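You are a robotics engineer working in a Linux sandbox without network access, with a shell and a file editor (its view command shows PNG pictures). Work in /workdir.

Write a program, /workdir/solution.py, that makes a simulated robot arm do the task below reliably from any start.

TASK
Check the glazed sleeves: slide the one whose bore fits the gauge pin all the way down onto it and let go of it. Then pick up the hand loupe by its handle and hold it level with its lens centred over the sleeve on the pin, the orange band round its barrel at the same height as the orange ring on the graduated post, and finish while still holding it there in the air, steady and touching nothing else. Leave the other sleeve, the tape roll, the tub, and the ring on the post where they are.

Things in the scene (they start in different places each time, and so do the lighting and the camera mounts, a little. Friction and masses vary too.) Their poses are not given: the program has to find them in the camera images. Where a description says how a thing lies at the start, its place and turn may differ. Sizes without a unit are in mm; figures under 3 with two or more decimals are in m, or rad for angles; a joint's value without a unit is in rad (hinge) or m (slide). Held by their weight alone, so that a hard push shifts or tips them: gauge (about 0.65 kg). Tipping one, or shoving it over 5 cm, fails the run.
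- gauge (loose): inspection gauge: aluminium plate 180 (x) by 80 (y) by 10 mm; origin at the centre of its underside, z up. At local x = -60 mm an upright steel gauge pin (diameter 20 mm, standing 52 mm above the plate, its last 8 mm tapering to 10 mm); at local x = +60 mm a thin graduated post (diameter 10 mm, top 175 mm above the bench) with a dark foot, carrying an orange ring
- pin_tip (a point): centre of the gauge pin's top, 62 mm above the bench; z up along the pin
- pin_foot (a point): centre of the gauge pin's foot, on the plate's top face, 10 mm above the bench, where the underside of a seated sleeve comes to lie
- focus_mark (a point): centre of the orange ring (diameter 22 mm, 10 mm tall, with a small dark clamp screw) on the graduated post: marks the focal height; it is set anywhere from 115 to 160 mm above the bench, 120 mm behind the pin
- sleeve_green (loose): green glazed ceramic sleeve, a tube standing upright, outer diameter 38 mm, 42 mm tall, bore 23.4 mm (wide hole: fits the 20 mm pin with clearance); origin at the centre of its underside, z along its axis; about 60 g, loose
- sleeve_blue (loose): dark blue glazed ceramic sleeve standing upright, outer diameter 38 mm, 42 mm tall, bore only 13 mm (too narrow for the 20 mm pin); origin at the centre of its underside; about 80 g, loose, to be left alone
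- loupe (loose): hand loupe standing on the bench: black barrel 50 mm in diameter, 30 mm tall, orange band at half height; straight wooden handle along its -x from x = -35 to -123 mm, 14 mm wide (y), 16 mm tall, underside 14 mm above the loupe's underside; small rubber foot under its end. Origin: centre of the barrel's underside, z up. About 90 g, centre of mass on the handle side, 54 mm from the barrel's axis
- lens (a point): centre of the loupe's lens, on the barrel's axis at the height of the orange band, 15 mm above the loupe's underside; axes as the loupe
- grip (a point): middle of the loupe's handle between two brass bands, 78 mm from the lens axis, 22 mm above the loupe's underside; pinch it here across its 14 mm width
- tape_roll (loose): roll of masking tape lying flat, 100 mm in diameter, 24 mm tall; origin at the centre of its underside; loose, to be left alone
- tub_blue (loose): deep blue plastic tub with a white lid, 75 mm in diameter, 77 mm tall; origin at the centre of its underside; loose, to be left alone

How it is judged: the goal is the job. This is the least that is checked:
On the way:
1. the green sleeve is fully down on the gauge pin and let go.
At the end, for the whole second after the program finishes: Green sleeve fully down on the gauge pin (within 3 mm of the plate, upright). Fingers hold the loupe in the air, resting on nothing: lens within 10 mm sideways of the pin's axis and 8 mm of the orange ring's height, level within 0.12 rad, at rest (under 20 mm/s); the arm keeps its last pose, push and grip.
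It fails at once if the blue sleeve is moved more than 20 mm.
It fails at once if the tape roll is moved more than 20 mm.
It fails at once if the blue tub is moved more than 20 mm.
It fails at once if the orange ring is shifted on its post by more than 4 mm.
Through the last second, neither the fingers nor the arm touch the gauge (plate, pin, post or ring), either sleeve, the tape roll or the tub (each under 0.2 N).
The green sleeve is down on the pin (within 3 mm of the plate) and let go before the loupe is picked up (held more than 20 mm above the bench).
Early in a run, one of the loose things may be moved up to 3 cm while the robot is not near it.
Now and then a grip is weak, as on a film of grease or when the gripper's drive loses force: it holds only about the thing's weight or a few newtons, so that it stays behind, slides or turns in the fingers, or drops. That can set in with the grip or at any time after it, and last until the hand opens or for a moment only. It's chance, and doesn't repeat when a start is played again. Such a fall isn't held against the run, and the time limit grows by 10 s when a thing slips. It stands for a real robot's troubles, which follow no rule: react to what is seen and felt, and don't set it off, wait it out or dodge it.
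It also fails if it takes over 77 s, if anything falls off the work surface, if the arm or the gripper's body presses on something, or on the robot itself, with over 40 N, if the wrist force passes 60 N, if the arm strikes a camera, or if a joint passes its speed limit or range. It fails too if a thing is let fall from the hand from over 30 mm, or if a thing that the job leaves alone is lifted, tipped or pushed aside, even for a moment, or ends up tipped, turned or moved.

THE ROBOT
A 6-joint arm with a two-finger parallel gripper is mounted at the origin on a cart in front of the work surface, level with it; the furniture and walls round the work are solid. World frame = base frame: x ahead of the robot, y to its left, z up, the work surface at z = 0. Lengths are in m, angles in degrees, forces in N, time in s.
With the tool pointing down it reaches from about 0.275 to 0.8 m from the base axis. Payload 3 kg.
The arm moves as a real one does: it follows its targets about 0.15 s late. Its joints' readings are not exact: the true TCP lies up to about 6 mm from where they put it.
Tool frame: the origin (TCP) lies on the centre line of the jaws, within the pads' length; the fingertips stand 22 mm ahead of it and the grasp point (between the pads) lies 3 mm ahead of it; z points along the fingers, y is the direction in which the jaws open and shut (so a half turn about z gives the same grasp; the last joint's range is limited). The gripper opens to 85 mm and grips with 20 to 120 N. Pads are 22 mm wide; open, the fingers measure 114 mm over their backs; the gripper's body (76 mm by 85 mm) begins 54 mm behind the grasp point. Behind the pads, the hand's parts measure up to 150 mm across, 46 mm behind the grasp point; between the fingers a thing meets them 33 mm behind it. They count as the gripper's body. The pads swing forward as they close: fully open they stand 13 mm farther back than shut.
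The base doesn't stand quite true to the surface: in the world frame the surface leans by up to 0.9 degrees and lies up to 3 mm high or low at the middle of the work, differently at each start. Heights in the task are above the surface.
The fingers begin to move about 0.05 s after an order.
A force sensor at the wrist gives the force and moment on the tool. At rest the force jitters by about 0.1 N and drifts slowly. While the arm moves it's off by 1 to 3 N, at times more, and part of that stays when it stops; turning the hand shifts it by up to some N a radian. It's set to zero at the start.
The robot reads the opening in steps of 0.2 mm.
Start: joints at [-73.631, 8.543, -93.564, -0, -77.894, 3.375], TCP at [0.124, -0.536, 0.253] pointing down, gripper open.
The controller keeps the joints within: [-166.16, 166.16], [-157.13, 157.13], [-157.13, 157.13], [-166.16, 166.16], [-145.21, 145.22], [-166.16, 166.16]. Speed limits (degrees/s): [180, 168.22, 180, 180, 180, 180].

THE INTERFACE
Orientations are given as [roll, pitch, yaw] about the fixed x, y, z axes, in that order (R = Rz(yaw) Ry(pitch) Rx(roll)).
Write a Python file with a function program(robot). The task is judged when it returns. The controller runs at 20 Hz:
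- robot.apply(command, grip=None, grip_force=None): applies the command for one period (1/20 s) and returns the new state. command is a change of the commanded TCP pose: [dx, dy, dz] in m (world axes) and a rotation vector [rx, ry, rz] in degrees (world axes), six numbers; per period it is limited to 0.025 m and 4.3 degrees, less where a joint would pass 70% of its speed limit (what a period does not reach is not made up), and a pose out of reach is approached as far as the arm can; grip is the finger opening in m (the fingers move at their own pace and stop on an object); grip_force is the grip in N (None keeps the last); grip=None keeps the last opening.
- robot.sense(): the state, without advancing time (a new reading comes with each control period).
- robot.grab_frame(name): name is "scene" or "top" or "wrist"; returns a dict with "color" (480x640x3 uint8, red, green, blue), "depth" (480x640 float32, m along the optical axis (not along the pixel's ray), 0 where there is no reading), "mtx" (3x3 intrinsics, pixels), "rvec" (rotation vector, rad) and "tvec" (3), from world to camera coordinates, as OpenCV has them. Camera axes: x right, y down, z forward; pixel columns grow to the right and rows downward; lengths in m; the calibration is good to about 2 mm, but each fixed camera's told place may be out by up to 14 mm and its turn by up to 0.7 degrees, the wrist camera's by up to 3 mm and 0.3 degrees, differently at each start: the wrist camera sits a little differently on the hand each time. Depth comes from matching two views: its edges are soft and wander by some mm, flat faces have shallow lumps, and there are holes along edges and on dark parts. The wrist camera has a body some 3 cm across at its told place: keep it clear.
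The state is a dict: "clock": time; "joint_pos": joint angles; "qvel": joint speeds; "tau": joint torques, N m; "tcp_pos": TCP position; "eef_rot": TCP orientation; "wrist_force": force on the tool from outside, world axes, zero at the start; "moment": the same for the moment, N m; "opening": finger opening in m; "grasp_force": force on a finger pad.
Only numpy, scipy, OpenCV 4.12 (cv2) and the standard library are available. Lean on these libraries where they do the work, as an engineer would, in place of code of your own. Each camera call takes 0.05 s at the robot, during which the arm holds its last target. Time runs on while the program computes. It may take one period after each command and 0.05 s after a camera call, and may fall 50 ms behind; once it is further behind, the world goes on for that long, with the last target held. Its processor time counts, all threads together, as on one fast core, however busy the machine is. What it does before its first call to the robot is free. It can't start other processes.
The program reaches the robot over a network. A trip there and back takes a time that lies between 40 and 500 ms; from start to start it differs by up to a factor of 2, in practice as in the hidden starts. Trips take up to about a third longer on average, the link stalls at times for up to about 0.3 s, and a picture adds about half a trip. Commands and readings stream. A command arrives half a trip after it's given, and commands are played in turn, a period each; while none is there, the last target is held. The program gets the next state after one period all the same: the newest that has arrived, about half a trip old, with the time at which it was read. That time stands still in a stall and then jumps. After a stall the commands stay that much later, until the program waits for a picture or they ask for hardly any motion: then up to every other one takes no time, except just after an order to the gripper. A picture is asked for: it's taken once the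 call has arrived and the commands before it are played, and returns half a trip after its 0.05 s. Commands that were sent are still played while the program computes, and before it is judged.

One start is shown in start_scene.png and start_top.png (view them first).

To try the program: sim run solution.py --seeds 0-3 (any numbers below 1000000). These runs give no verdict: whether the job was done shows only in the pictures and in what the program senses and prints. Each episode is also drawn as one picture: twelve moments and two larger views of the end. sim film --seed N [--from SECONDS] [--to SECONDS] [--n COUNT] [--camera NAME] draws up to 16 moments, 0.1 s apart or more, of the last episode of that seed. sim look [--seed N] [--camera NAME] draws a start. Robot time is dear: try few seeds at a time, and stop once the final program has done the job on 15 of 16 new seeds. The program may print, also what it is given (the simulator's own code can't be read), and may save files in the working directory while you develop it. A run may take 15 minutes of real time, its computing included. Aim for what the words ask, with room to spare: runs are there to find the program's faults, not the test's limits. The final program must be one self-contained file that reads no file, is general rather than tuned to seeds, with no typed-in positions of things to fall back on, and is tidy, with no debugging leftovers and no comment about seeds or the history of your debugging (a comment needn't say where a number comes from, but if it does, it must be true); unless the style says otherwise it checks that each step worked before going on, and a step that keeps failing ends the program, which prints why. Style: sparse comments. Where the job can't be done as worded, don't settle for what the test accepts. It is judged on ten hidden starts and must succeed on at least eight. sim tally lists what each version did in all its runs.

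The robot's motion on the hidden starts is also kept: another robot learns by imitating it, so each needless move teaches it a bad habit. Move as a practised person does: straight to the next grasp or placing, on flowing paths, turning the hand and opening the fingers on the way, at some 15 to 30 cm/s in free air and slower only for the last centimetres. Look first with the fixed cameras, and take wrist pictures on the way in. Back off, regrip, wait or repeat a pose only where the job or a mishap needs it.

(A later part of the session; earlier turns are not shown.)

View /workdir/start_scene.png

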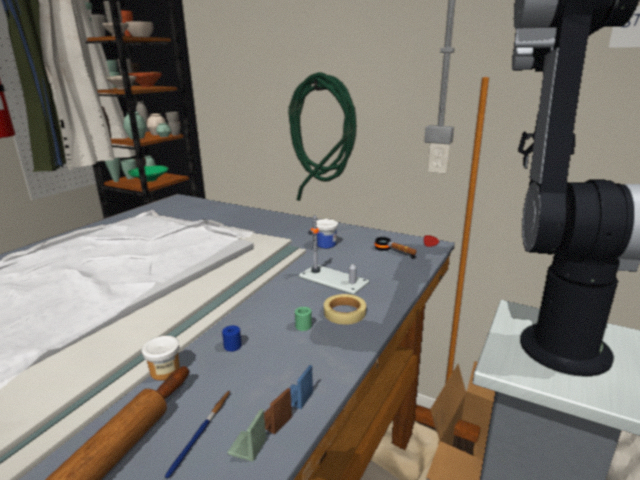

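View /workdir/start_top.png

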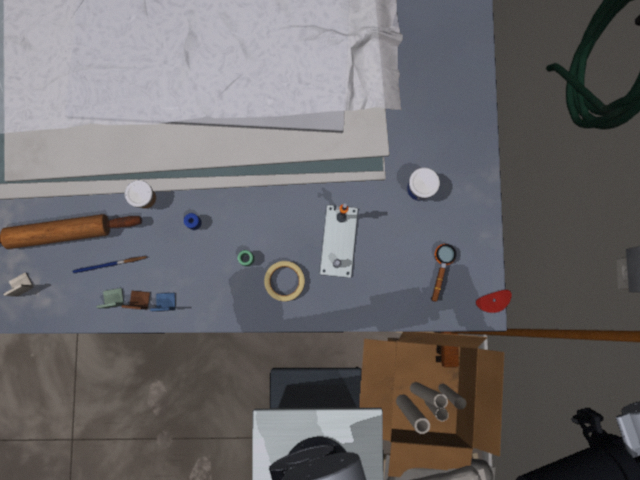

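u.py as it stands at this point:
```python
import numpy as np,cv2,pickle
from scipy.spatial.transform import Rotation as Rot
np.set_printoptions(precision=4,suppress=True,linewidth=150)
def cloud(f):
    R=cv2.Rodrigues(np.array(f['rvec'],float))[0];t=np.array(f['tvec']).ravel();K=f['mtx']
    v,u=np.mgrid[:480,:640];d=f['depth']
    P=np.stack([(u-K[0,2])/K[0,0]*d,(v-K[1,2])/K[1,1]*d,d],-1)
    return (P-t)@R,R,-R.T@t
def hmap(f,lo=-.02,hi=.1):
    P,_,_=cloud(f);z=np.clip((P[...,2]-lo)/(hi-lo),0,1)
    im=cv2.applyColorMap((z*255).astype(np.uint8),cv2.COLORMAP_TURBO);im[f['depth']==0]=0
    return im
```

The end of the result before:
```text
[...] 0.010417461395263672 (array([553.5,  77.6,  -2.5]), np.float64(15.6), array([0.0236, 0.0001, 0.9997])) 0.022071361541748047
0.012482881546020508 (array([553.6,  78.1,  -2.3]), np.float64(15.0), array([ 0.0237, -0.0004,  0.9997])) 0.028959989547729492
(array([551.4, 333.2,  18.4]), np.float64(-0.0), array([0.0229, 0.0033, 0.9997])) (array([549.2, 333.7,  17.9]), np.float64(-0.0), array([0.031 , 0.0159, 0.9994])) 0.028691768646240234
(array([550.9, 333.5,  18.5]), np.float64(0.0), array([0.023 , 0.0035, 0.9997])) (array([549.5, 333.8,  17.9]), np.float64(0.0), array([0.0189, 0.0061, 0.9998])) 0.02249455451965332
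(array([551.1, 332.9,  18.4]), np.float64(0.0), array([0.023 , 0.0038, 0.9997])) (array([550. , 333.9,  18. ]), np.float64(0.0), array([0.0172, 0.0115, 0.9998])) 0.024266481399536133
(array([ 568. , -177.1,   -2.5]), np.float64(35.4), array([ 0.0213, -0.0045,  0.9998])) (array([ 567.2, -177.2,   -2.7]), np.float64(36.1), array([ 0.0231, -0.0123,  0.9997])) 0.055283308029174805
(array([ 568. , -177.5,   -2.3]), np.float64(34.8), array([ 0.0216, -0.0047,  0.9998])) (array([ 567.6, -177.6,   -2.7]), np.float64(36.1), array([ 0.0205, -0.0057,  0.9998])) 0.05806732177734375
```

```bash
cd /workdir; cat > dev.py <<'E'
import pickle,os,traceback,sys,numpy as np
np.set_printoptions(precision=4,suppress=True,linewidth=150)
S={};exec(compile(open('/workdir/solution.py').read(),'solution.py','exec'),S)
class Rec:
    def __init__(s,r): s.r=r;s.L=[];s.F=[]
    def sense(s): return s.r.sense()
    def apply(s,c,**k):
        st=s.r.apply(c,**k);s.L.append((np.array(c),k,st));return st
    def grab_frame(s,n):
        f=s.r.grab_frame(n);s.F.append(dict(f,name=n,i=len(s.L),s=s.r.sense()));return f
def program(robot,hook=None):
    r=Rec(robot);job=S['Job'](r)
    if hook: hook(job,S)
    try: job.run()
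    except S['Failure'] as e: print('Stopped',e)
    except Exception: print(traceback.format_exc())
    print('done at',robot.sense()['clock'])
    for i in range(14): r.apply([0]*6)
    r.grab_frame('scene');r.grab_frame('wrist')
    k='%d'%(abs(r.F[1]['tvec'][1]*1e6)%1e6)
    print('log',k)
    pickle.dump((r.F,r.L,{a:b for a,b in vars(job).items() if isinstance(b,(np.ndarray,float))}),open(f'/workdir/d/r{k}.pk','wb'))
E
sim run dev.py --seeds 1-2
```

```text
seed 1: ran (9.57 s, 0.21 s of it while the program computed)
  peaks (forces smoothed over 0.04 s; joint_speed as a share of its limit): {'wrist_N': 10.61, 'joint_speed': 0.26}
  printed:
    Traceback (most recent call last):
      File "/workdir/dev.py", line 14, in program
        try: job.run()
             ~~~~~~~^^
      File "solution.py", line 654, in run
        self.seat_sleeve()
        ~~~~~~~~~~~~~~~~^^
      File "solution.py", line 585, in seat_sleeve
        self.travel(raised(hand, 0.086) @ frame((-0.052, 0, 0)), self.lift_to(0.09))
        ~~~~~~~~~~~^^^^^^^^^^^^^^^^^^^^^^^^^^^^^^^^^^^^^^^^^^^^^^^^^^^^^^^^^^^^^^^^^
      File "solution.py", line 545, in travel
        self.arm.move(*[(start, NEAR)] * (lift > 0), *[(hand, FAST) for hand in best])
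                       ~~~~~~~~~~~~~~~~^~~~~~~~~~~~
    TypeError: can't multiply sequence by non-int of type 'numpy.bool'
    
    done at 6.8167
    log 533355
seed 2: ran (10.05 s, 0.14 s of it while the program computed)
  peaks (forces smoothed over 0.04 s; joint_speed as a share of its limit): {'wrist_N': 8.74, 'joint_speed': 0.25}
  printed:
    Traceback (most recent call last):
      File "/workdir/dev.py", line 14, in program
        try: job.run()
             ~~~~~~~^^
      File "solution.py", line 654, in run
        self.seat_sleeve()
        ~~~~~~~~~~~~~~~~^^
      File "solution.py", line 585, in seat_sleeve
        self.travel(raised(hand, 0.086) @ frame((-0.052, 0, 0)), self.lift_to(0.09))
        ~~~~~~~~~~~^^^^^^^^^^^^^^^^^^^^^^^^^^^^^^^^^^^^^^^^^^^^^^^^^^^^^^^^^^^^^^^^^
      File "solution.py", line 545, in travel
        self.arm.move(*[(start, NEAR)] * (lift > 0), *[(hand, FAST) for hand in best])
                       ~~~~~~~~~~~~~~~~^~~~~~~~~~~~
    TypeError: can't multiply sequence by non-int of type 'numpy.bool'
    
    done at 7.0583
    log 563487
seed 1 drawn, picture: /workdir/pics/film_6_1.png
seed 2 drawn, picture: /workdir/pics/film_6_2.png
2 run
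```

```bash
cd /workdir; cat > lg.py <<'E'
from u import *
import sys
F,L,J=pickle.load(open(f'd/r{sys.argv[1]}.pk','rb'))
a,b=float(sys.argv[2]),float(sys.argv[3]);st=int(sys.argv[4]) if len(sys.argv)>4 else 1
p=np.array([0.12364,-0.53569,0.25275])
for i,(c,k,s) in enumerate(L):
    p=p+c[:3]
    for f in F:
        if f['i']==i and a<=s['clock']<=b: print('  PIC',f['name'])
    if a<=s['clock']<=b and (i%st==0 or k): print('%.2f'%s['clock'],np.round(p*1e3,1),np.round(s['tcp_pos']*1e3,1),np.round(s['eef_rot'],1),np.round(s['wrist_force'],1),'%.1f %.1f'%(s['opening']*1e3,s['grasp_force']),k or '')
E
python3 lg.py 533355 5 8
sed -i 's/self.arm.move(\*\[(start, NEAR)\] \* (lift > 0), /self.arm.move((start, NEAR), /' solution.py
```

```text
  PIC wrist
5.12 [545.5 350.9 121.6] [545.7 349.1 123.5] [179.2   0.6 -77. ] [0.2 0.2 0.2] 62.0 0.0 
5.17 [545.5 350.4 121.1] [545.7 349.4 123.4] [179.1   0.6 -77. ] [0.  0.2 0.1] 62.0 0.0 
5.22 [545.4 349.1 119.9] [545.7 349.7 123.3] [179.1   0.6 -77. ] [0.1 0.3 0.2] 62.0 0.0 
5.26 [545.2 346.9 117.7] [545.7 349.9 123.2] [179.1   0.6 -77. ] [0.  0.4 0.1] 62.0 0.0 
5.29 [544.9 343.4 114.3] [545.7 350.  123. ] [179.1   0.6 -77. ] [-0.1  0.2  0.2] 62.0 0.0 
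5.35 [544.5 339.  109.9] [545.7 350.2 122.8] [179.1   0.6 -77. ] [0.1 0.1 0.2] 62.0 0.0 
5.39 [544.  333.9 104.8] [545.7 350.2 122.6] [179.1   0.6 -77. ] [-0.1  0.1 -0. ] 62.0 0.0 
5.46 [543.6 328.7  99.1] [545.6 350.2 122.4] [179.    0.6 -76.9] [0.1 0.  0.1] 62.0 0.0 
5.51 [543.2 324.   93.1] [545.6 350.2 122.4] [179.    0.6 -76.4] [0.1 0.1 0.2] 62.0 0.0 
5.57 [542.9 320.2  86.7] [545.2 349.9 121.6] [179.    0.6 -75.6] [1.2 0.6 1.4] 62.0 0.0 
5.62 [542.6 317.5  79.8] [544.4 348.8 118.7] [179.    0.6 -74.7] [-0.1  1.2  0.6] 62.0 0.0 
5.66 [542.5 315.9  72.5] [543.6 346.6 115. ] [179.    0.6 -73.7] [0.4 0.7 0.4] 62.0 0.0 
5.70 [542.4 315.2  65.1] [542.7 343.4 110.7] [178.9   0.6 -72.7] [-0.3  0.2 -0.3] 62.0 0.0 
5.76 [542.4 315.   57.8] [541.6 338.2 104.2] [178.8   0.6 -71.3] [-0.3  0.6 -0.3] 62.0 0.0 
5.79 [542.4 314.9  51.2] [541.2 335.2 100.6] [178.7   0.6 -70.5] [-0.   0.3 -0.5] 62.0 0.0 
5.87 [542.4 314.9  45.5] [540.8 329.5  92.6] [178.8   0.6 -69. ] [ 0.3 -0.1  0.3] 62.0 0.0 
5.91 [542.4 314.9  40.8] [540.8 327.1  87.7] [178.8   0.6 -68.3] [-0.5  0.6 -0.1] 62.0 0.0 
5.97 [542.4 314.9  37.3] [540.8 324.6  79.9] [178.8   0.7 -67.6] [-0.9 -0.2  0.1] 62.0 0.0 
6.01 [542.4 314.9  34.8] [540.9 323.1  73.6] [178.8   0.7 -67.4] [-0.   0.1  0.2] 62.0 0.0 
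6.05 [542.4 314.9  33.1] [540.9 321.6  67.3] [178.8   0.6 -67.2] [ 0.4 -0.4  0.5] 62.0 0.0 
6.10 [542.4 314.9  32. ] [541.1 319.8  60.2] [178.8   0.5 -67.1] [-0.2  0.4 -0.1] 62.0 0.0 
6.16 [542.4 314.9  31.5] [541.3 318.1  52.6] [178.7   0.5 -67. ] [ 0.6  0.3 -0.5] 62.0 0.0 
6.22 [542.4 314.9  31.3] [541.5 317.   46. ] [178.7   0.4 -67. ] [0.  0.7 0.4] 62.0 0.0 
6.26 [542.4 314.9  31.2] [541.6 316.5  42.1] [178.7   0.4 -67. ] [0.1 0.6 0.1] 62.0 0.0 
6.32 [542.4 314.9  31.2] [541.8 315.8  37.9] [178.6   0.4 -67. ] [-0.2  0.2 -0.7] 62.0 0.0 {'grip': 0.0, 'grip_force': 30.0}
6.34 [542.4 314.9  31.2] [541.8 315.6  36.5] [178.6   0.4 -67. ] [-0.4  0.2 -0.6] 62.0 0.0 
6.41 [542.4 314.9  31.2] [542.  315.2  34. ] [178.6   0.3 -67. ] [0.1 0.3 0.1] 62.0 0.0 
6.47 [542.4 314.9  31.2] [542.2 315.1  32.9] [178.7   0.3 -67. ] [ 0.2  0.2 -0.3] 62.0 0.0 
6.50 [542.4 314.9  31.2] [542.3 315.   32.5] [178.7   0.3 -67. ] [ 0.3 -0.  -0.2] 62.0 0.0 
6.56 [542.4 314.9  31.2] [542.5 315.   32.3] [178.7   0.3 -67. ] [ 0.4  0.1 -0.2] 57.4 0.0 
6.60 [542.4 314.9  31.2] [542.5 314.9  32.3] [178.7   0.3 -67. ] [ 0.4  0.3 -0.1] 51.4 0.0 
6.67 [542.4 314.9  31.2] [542.6 314.9  32.2] [178.7   0.3 -67. ] [-0.4 -0.2  0.3] 41.4 0.0 
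6.70 [542.4 314.9  31.2] [542.7 314.9  32.4] [178.8   0.3 -67. ] [0.5 0.2 5.2] 37.7 29.9 
6.77 [542.4 314.9  31.2] [542.7 314.9  32.3] [178.8   0.3 -67. ] [-0.1  2.  10.6] 37.7 29.5 
6.82 [542.4 314.9  31.2] [542.7 314.9  32.4] [178.8   0.3 -67. ] [-0.1  2.  10.5] 37.7 29.5 
6.86 [542.4 314.9  31.2] [542.7 314.9  32.4] [178.8   0.3 -67. ] [-0.1  2.1 10.5] 37.7 29.5 
6.89 [542.4 314.9  31.2] [542.7 314.9  32.3] [178.8   0.3 -67. ] [-0.2  1.9 10.6] 37.7 29.5 
6.97 [542.4 314.9  31.2] [542.7 314.9  32.3] [178.8   0.3 -67. ] [ 0.   1.9 10.7] 37.7 29.5 
7.02 [542.4 314.9  31.2] [542.7 314.9  32.4] [178.8   0.3 -67. ] [ 0.   2.  10.6] 37.7 29.5 
7.07 [542.4 314.9  31.2] [542.7 314.9  32.4] [178.8   0.3 -67. ] [-0.1  2.1 10.4] 37.7 29.5 
7.10 [542.4 314.9  31.2] [542.7 314.9  32.3] [178.8   0.3 -67. ] [-0.1  1.9 10.5] 37.7 29.5 
7.17 [542.4 314.9  31.2] [542.7 314.9  32.4] [178.8   0.3 -67. ] [-0.1  1.9 10.5] 37.7 29.5 
7.20 [542.4 314.9  31.2] [542.7 314.9  32.3] [178.8   0.3 -67. ] [-0.1  1.9 10.6] 37.7 29.5 
7.27 [542.4 314.9  31.2] [542.7 314.9  32.4] [178.8   0.3 -67. ] [-0.   2.  10.6] 37.7 29.5 
7.31 [542.4 314.9  31.2] [542.7 314.9  32.4] [178.8   0.3 -67. ] [-0.   2.1 10.8] 37.7 29.5 
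7.37 [542.4 314.9  31.2] [542.7 314.9  32.4] [178.8   0.3 -67. ] [-0.2  2.  10.6] 37.7 29.5 
7.40 [542.4 314.9  31.2] [542.7 314.9  32.3] [178.8   0.3 -67. ] [ 0.   2.  10.5] 37.7 29.5 
7.47 [542.4 314.9  31.2] [542.7 314.9  32.4] [178.8   0.3 -67. ] [-0.   1.9 10.7] 37.7 29.5 
7.51 [542.4 314.9  31.2] [542.7 314.9  32.4] [178.8   0.3 -67. ] [-0.2  1.9 10.6] 37.7 29.5
```

```bash
cd /workdir; cat > pv.py <<'E'
from u import *
import sys
F,L,J=pickle.load(open(f'd/r{sys.argv[1]}.pk','rb'))
idx=[int(a) for a in sys.argv[2:]] or range(1,len(F))
T=[]
for i in idx:
    im=F[i]['color'][...,::-1].copy();cv2.putText(im,'%d %s %.1f'%(i,F[i]['name'],F[i]['s']['clock']),(5,20),0,.7,(0,255,255),2);T.append(im)
while len(T)%3:T.append(T[0]*0)
cv2.imwrite('m.png',np.vstack([np.hstack(T[i:i+3]) for i in range(0,len(T),3)]))
E
python3 pv.py 533355
```

View /workdir/m.png

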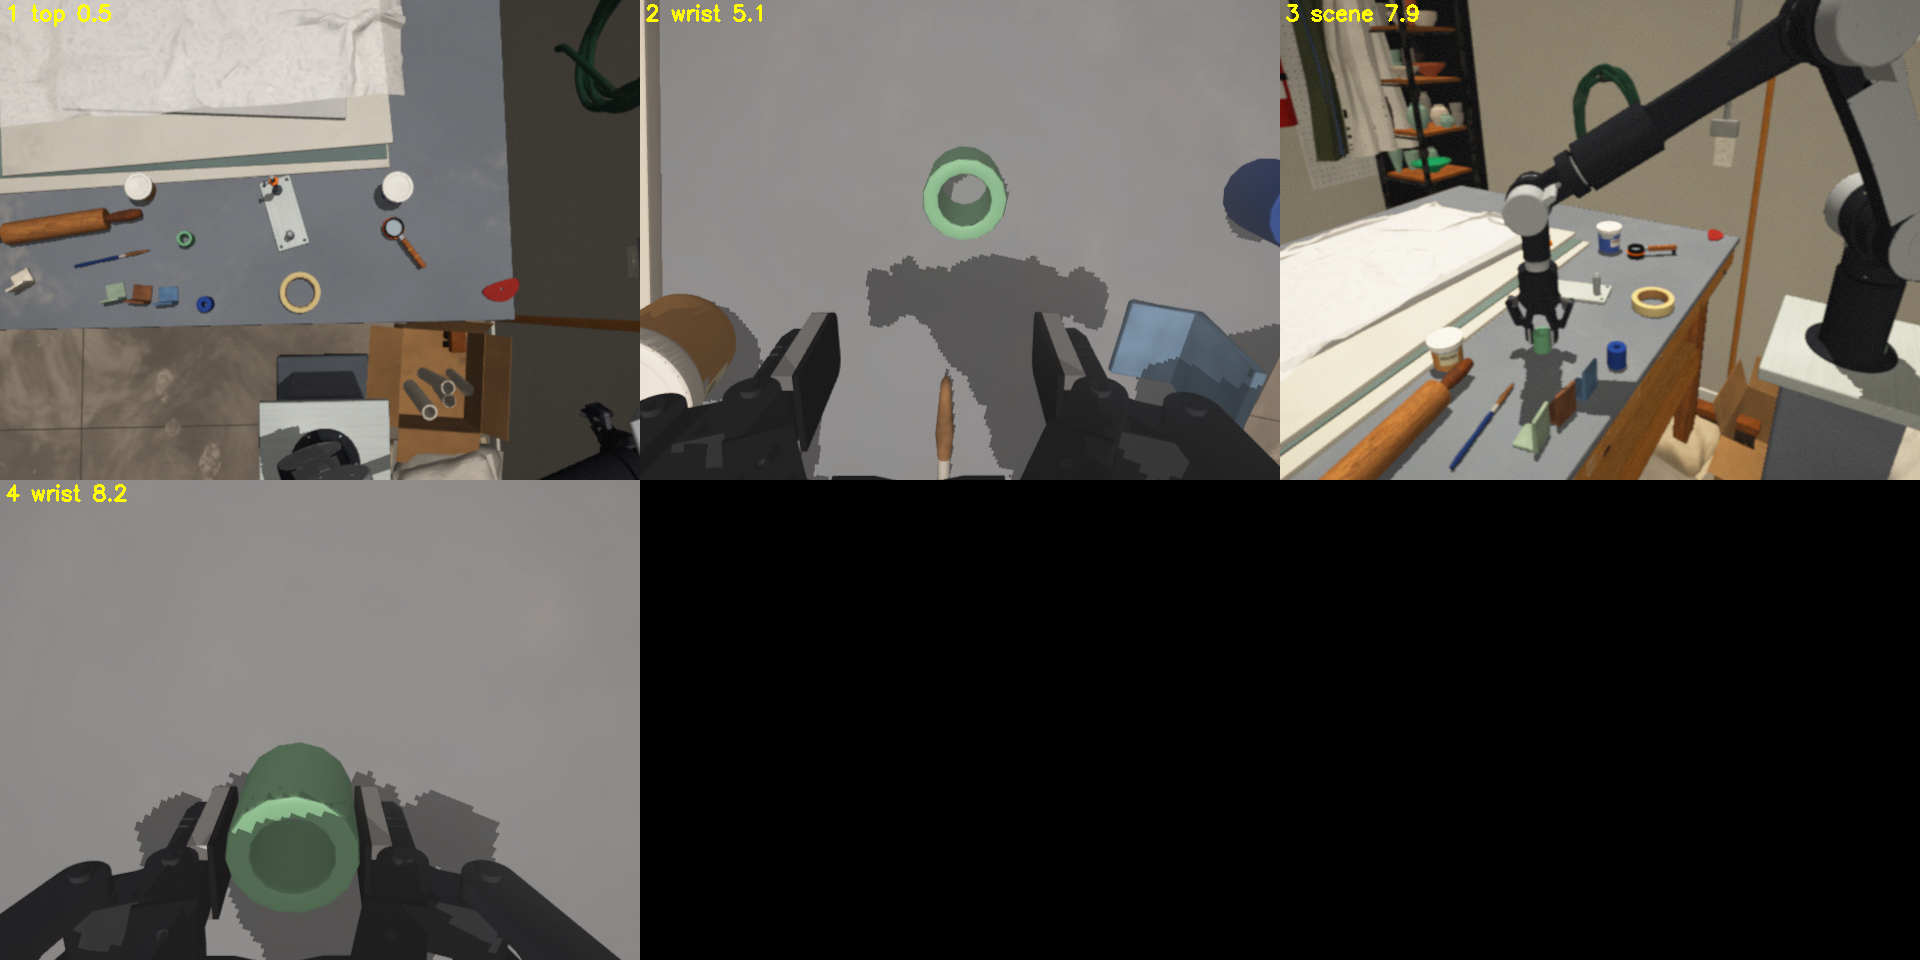

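```bash
cd /workdir; sim run dev.py --seeds 1-2
```

```text
seed 1: ran (20.93 s, 0.12 s of it while the program computed)
  peaks (forces smoothed over 0.04 s; joint_speed as a share of its limit): {'wrist_N': 16.44, 'joint_speed': 0.5}
  printed:
    held [-0.0004 -0.0014  0.0143] [ 0.0053 -0.0032 -1.    ] seated [ 0.0003 -0.0004  0.0307]
    loupe [[ 1.     -0.     -0.0035  0.    ]
     [-0.      1.     -0.0089 -0.    ]
     [ 0.0035  0.0089  1.     -0.0001]
     [ 0.      0.      0.      1.    ]]
    ring 0.12793738711476083
    in hand [[ 1.     -0.0028 -0.0002  0.0001]
     [ 0.0028  1.     -0.0028  0.0014]
     [ 0.0002  0.0028  1.     -0.0015]
     [ 0.      0.      0.      1.    ]]
    in hand [[ 1.     -0.0026  0.0001  0.0001]
     [ 0.0026  1.     -0.0015  0.0013]
     [-0.0001  0.0015  1.     -0.0014]
     [ 0.      0.      0.      1.    ]]
    done at 18.1917
    log 533355
seed 2: ran (23.07 s, 0.17 s of it while the program computed)
  peaks (forces smoothed over 0.04 s; joint_speed as a share of its limit): {'wrist_N': 11.94, 'joint_speed': 0.39}
  printed:
    held [0.0005 0.0012 0.0142] [-0.0055 -0.0038 -1.    ] seated [-0.     -0.0004  0.0308]
    loupe [[ 1.      0.0001 -0.0029 -0.    ]
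     [-0.      1.      0.0067  0.    ]
     [ 0.0029 -0.0067  1.     -0.0001]
     [ 0.      0.      0.      1.    ]]
    ring 0.1406536312416938
    in hand [[ 1.      0.0019 -0.0024  0.0006]
     [-0.002   0.999  -0.0438  0.001 ]
     [ 0.0023  0.0438  0.999  -0.0017]
     [ 0.      0.      0.      1.    ]]
    in hand [[ 1.      0.0005 -0.0006  0.0003]
     [-0.0006  0.9989 -0.0472  0.0011]
     [ 0.0006  0.0472  0.9989 -0.0017]
     [ 0.      0.      0.      1.    ]]
    done at 20.0833
    log 563487
seed 1 drawn, picture: /workdir/pics/film_8_1.png
seed 2 drawn, picture: /workdir/pics/film_8_2.png
2 run
```

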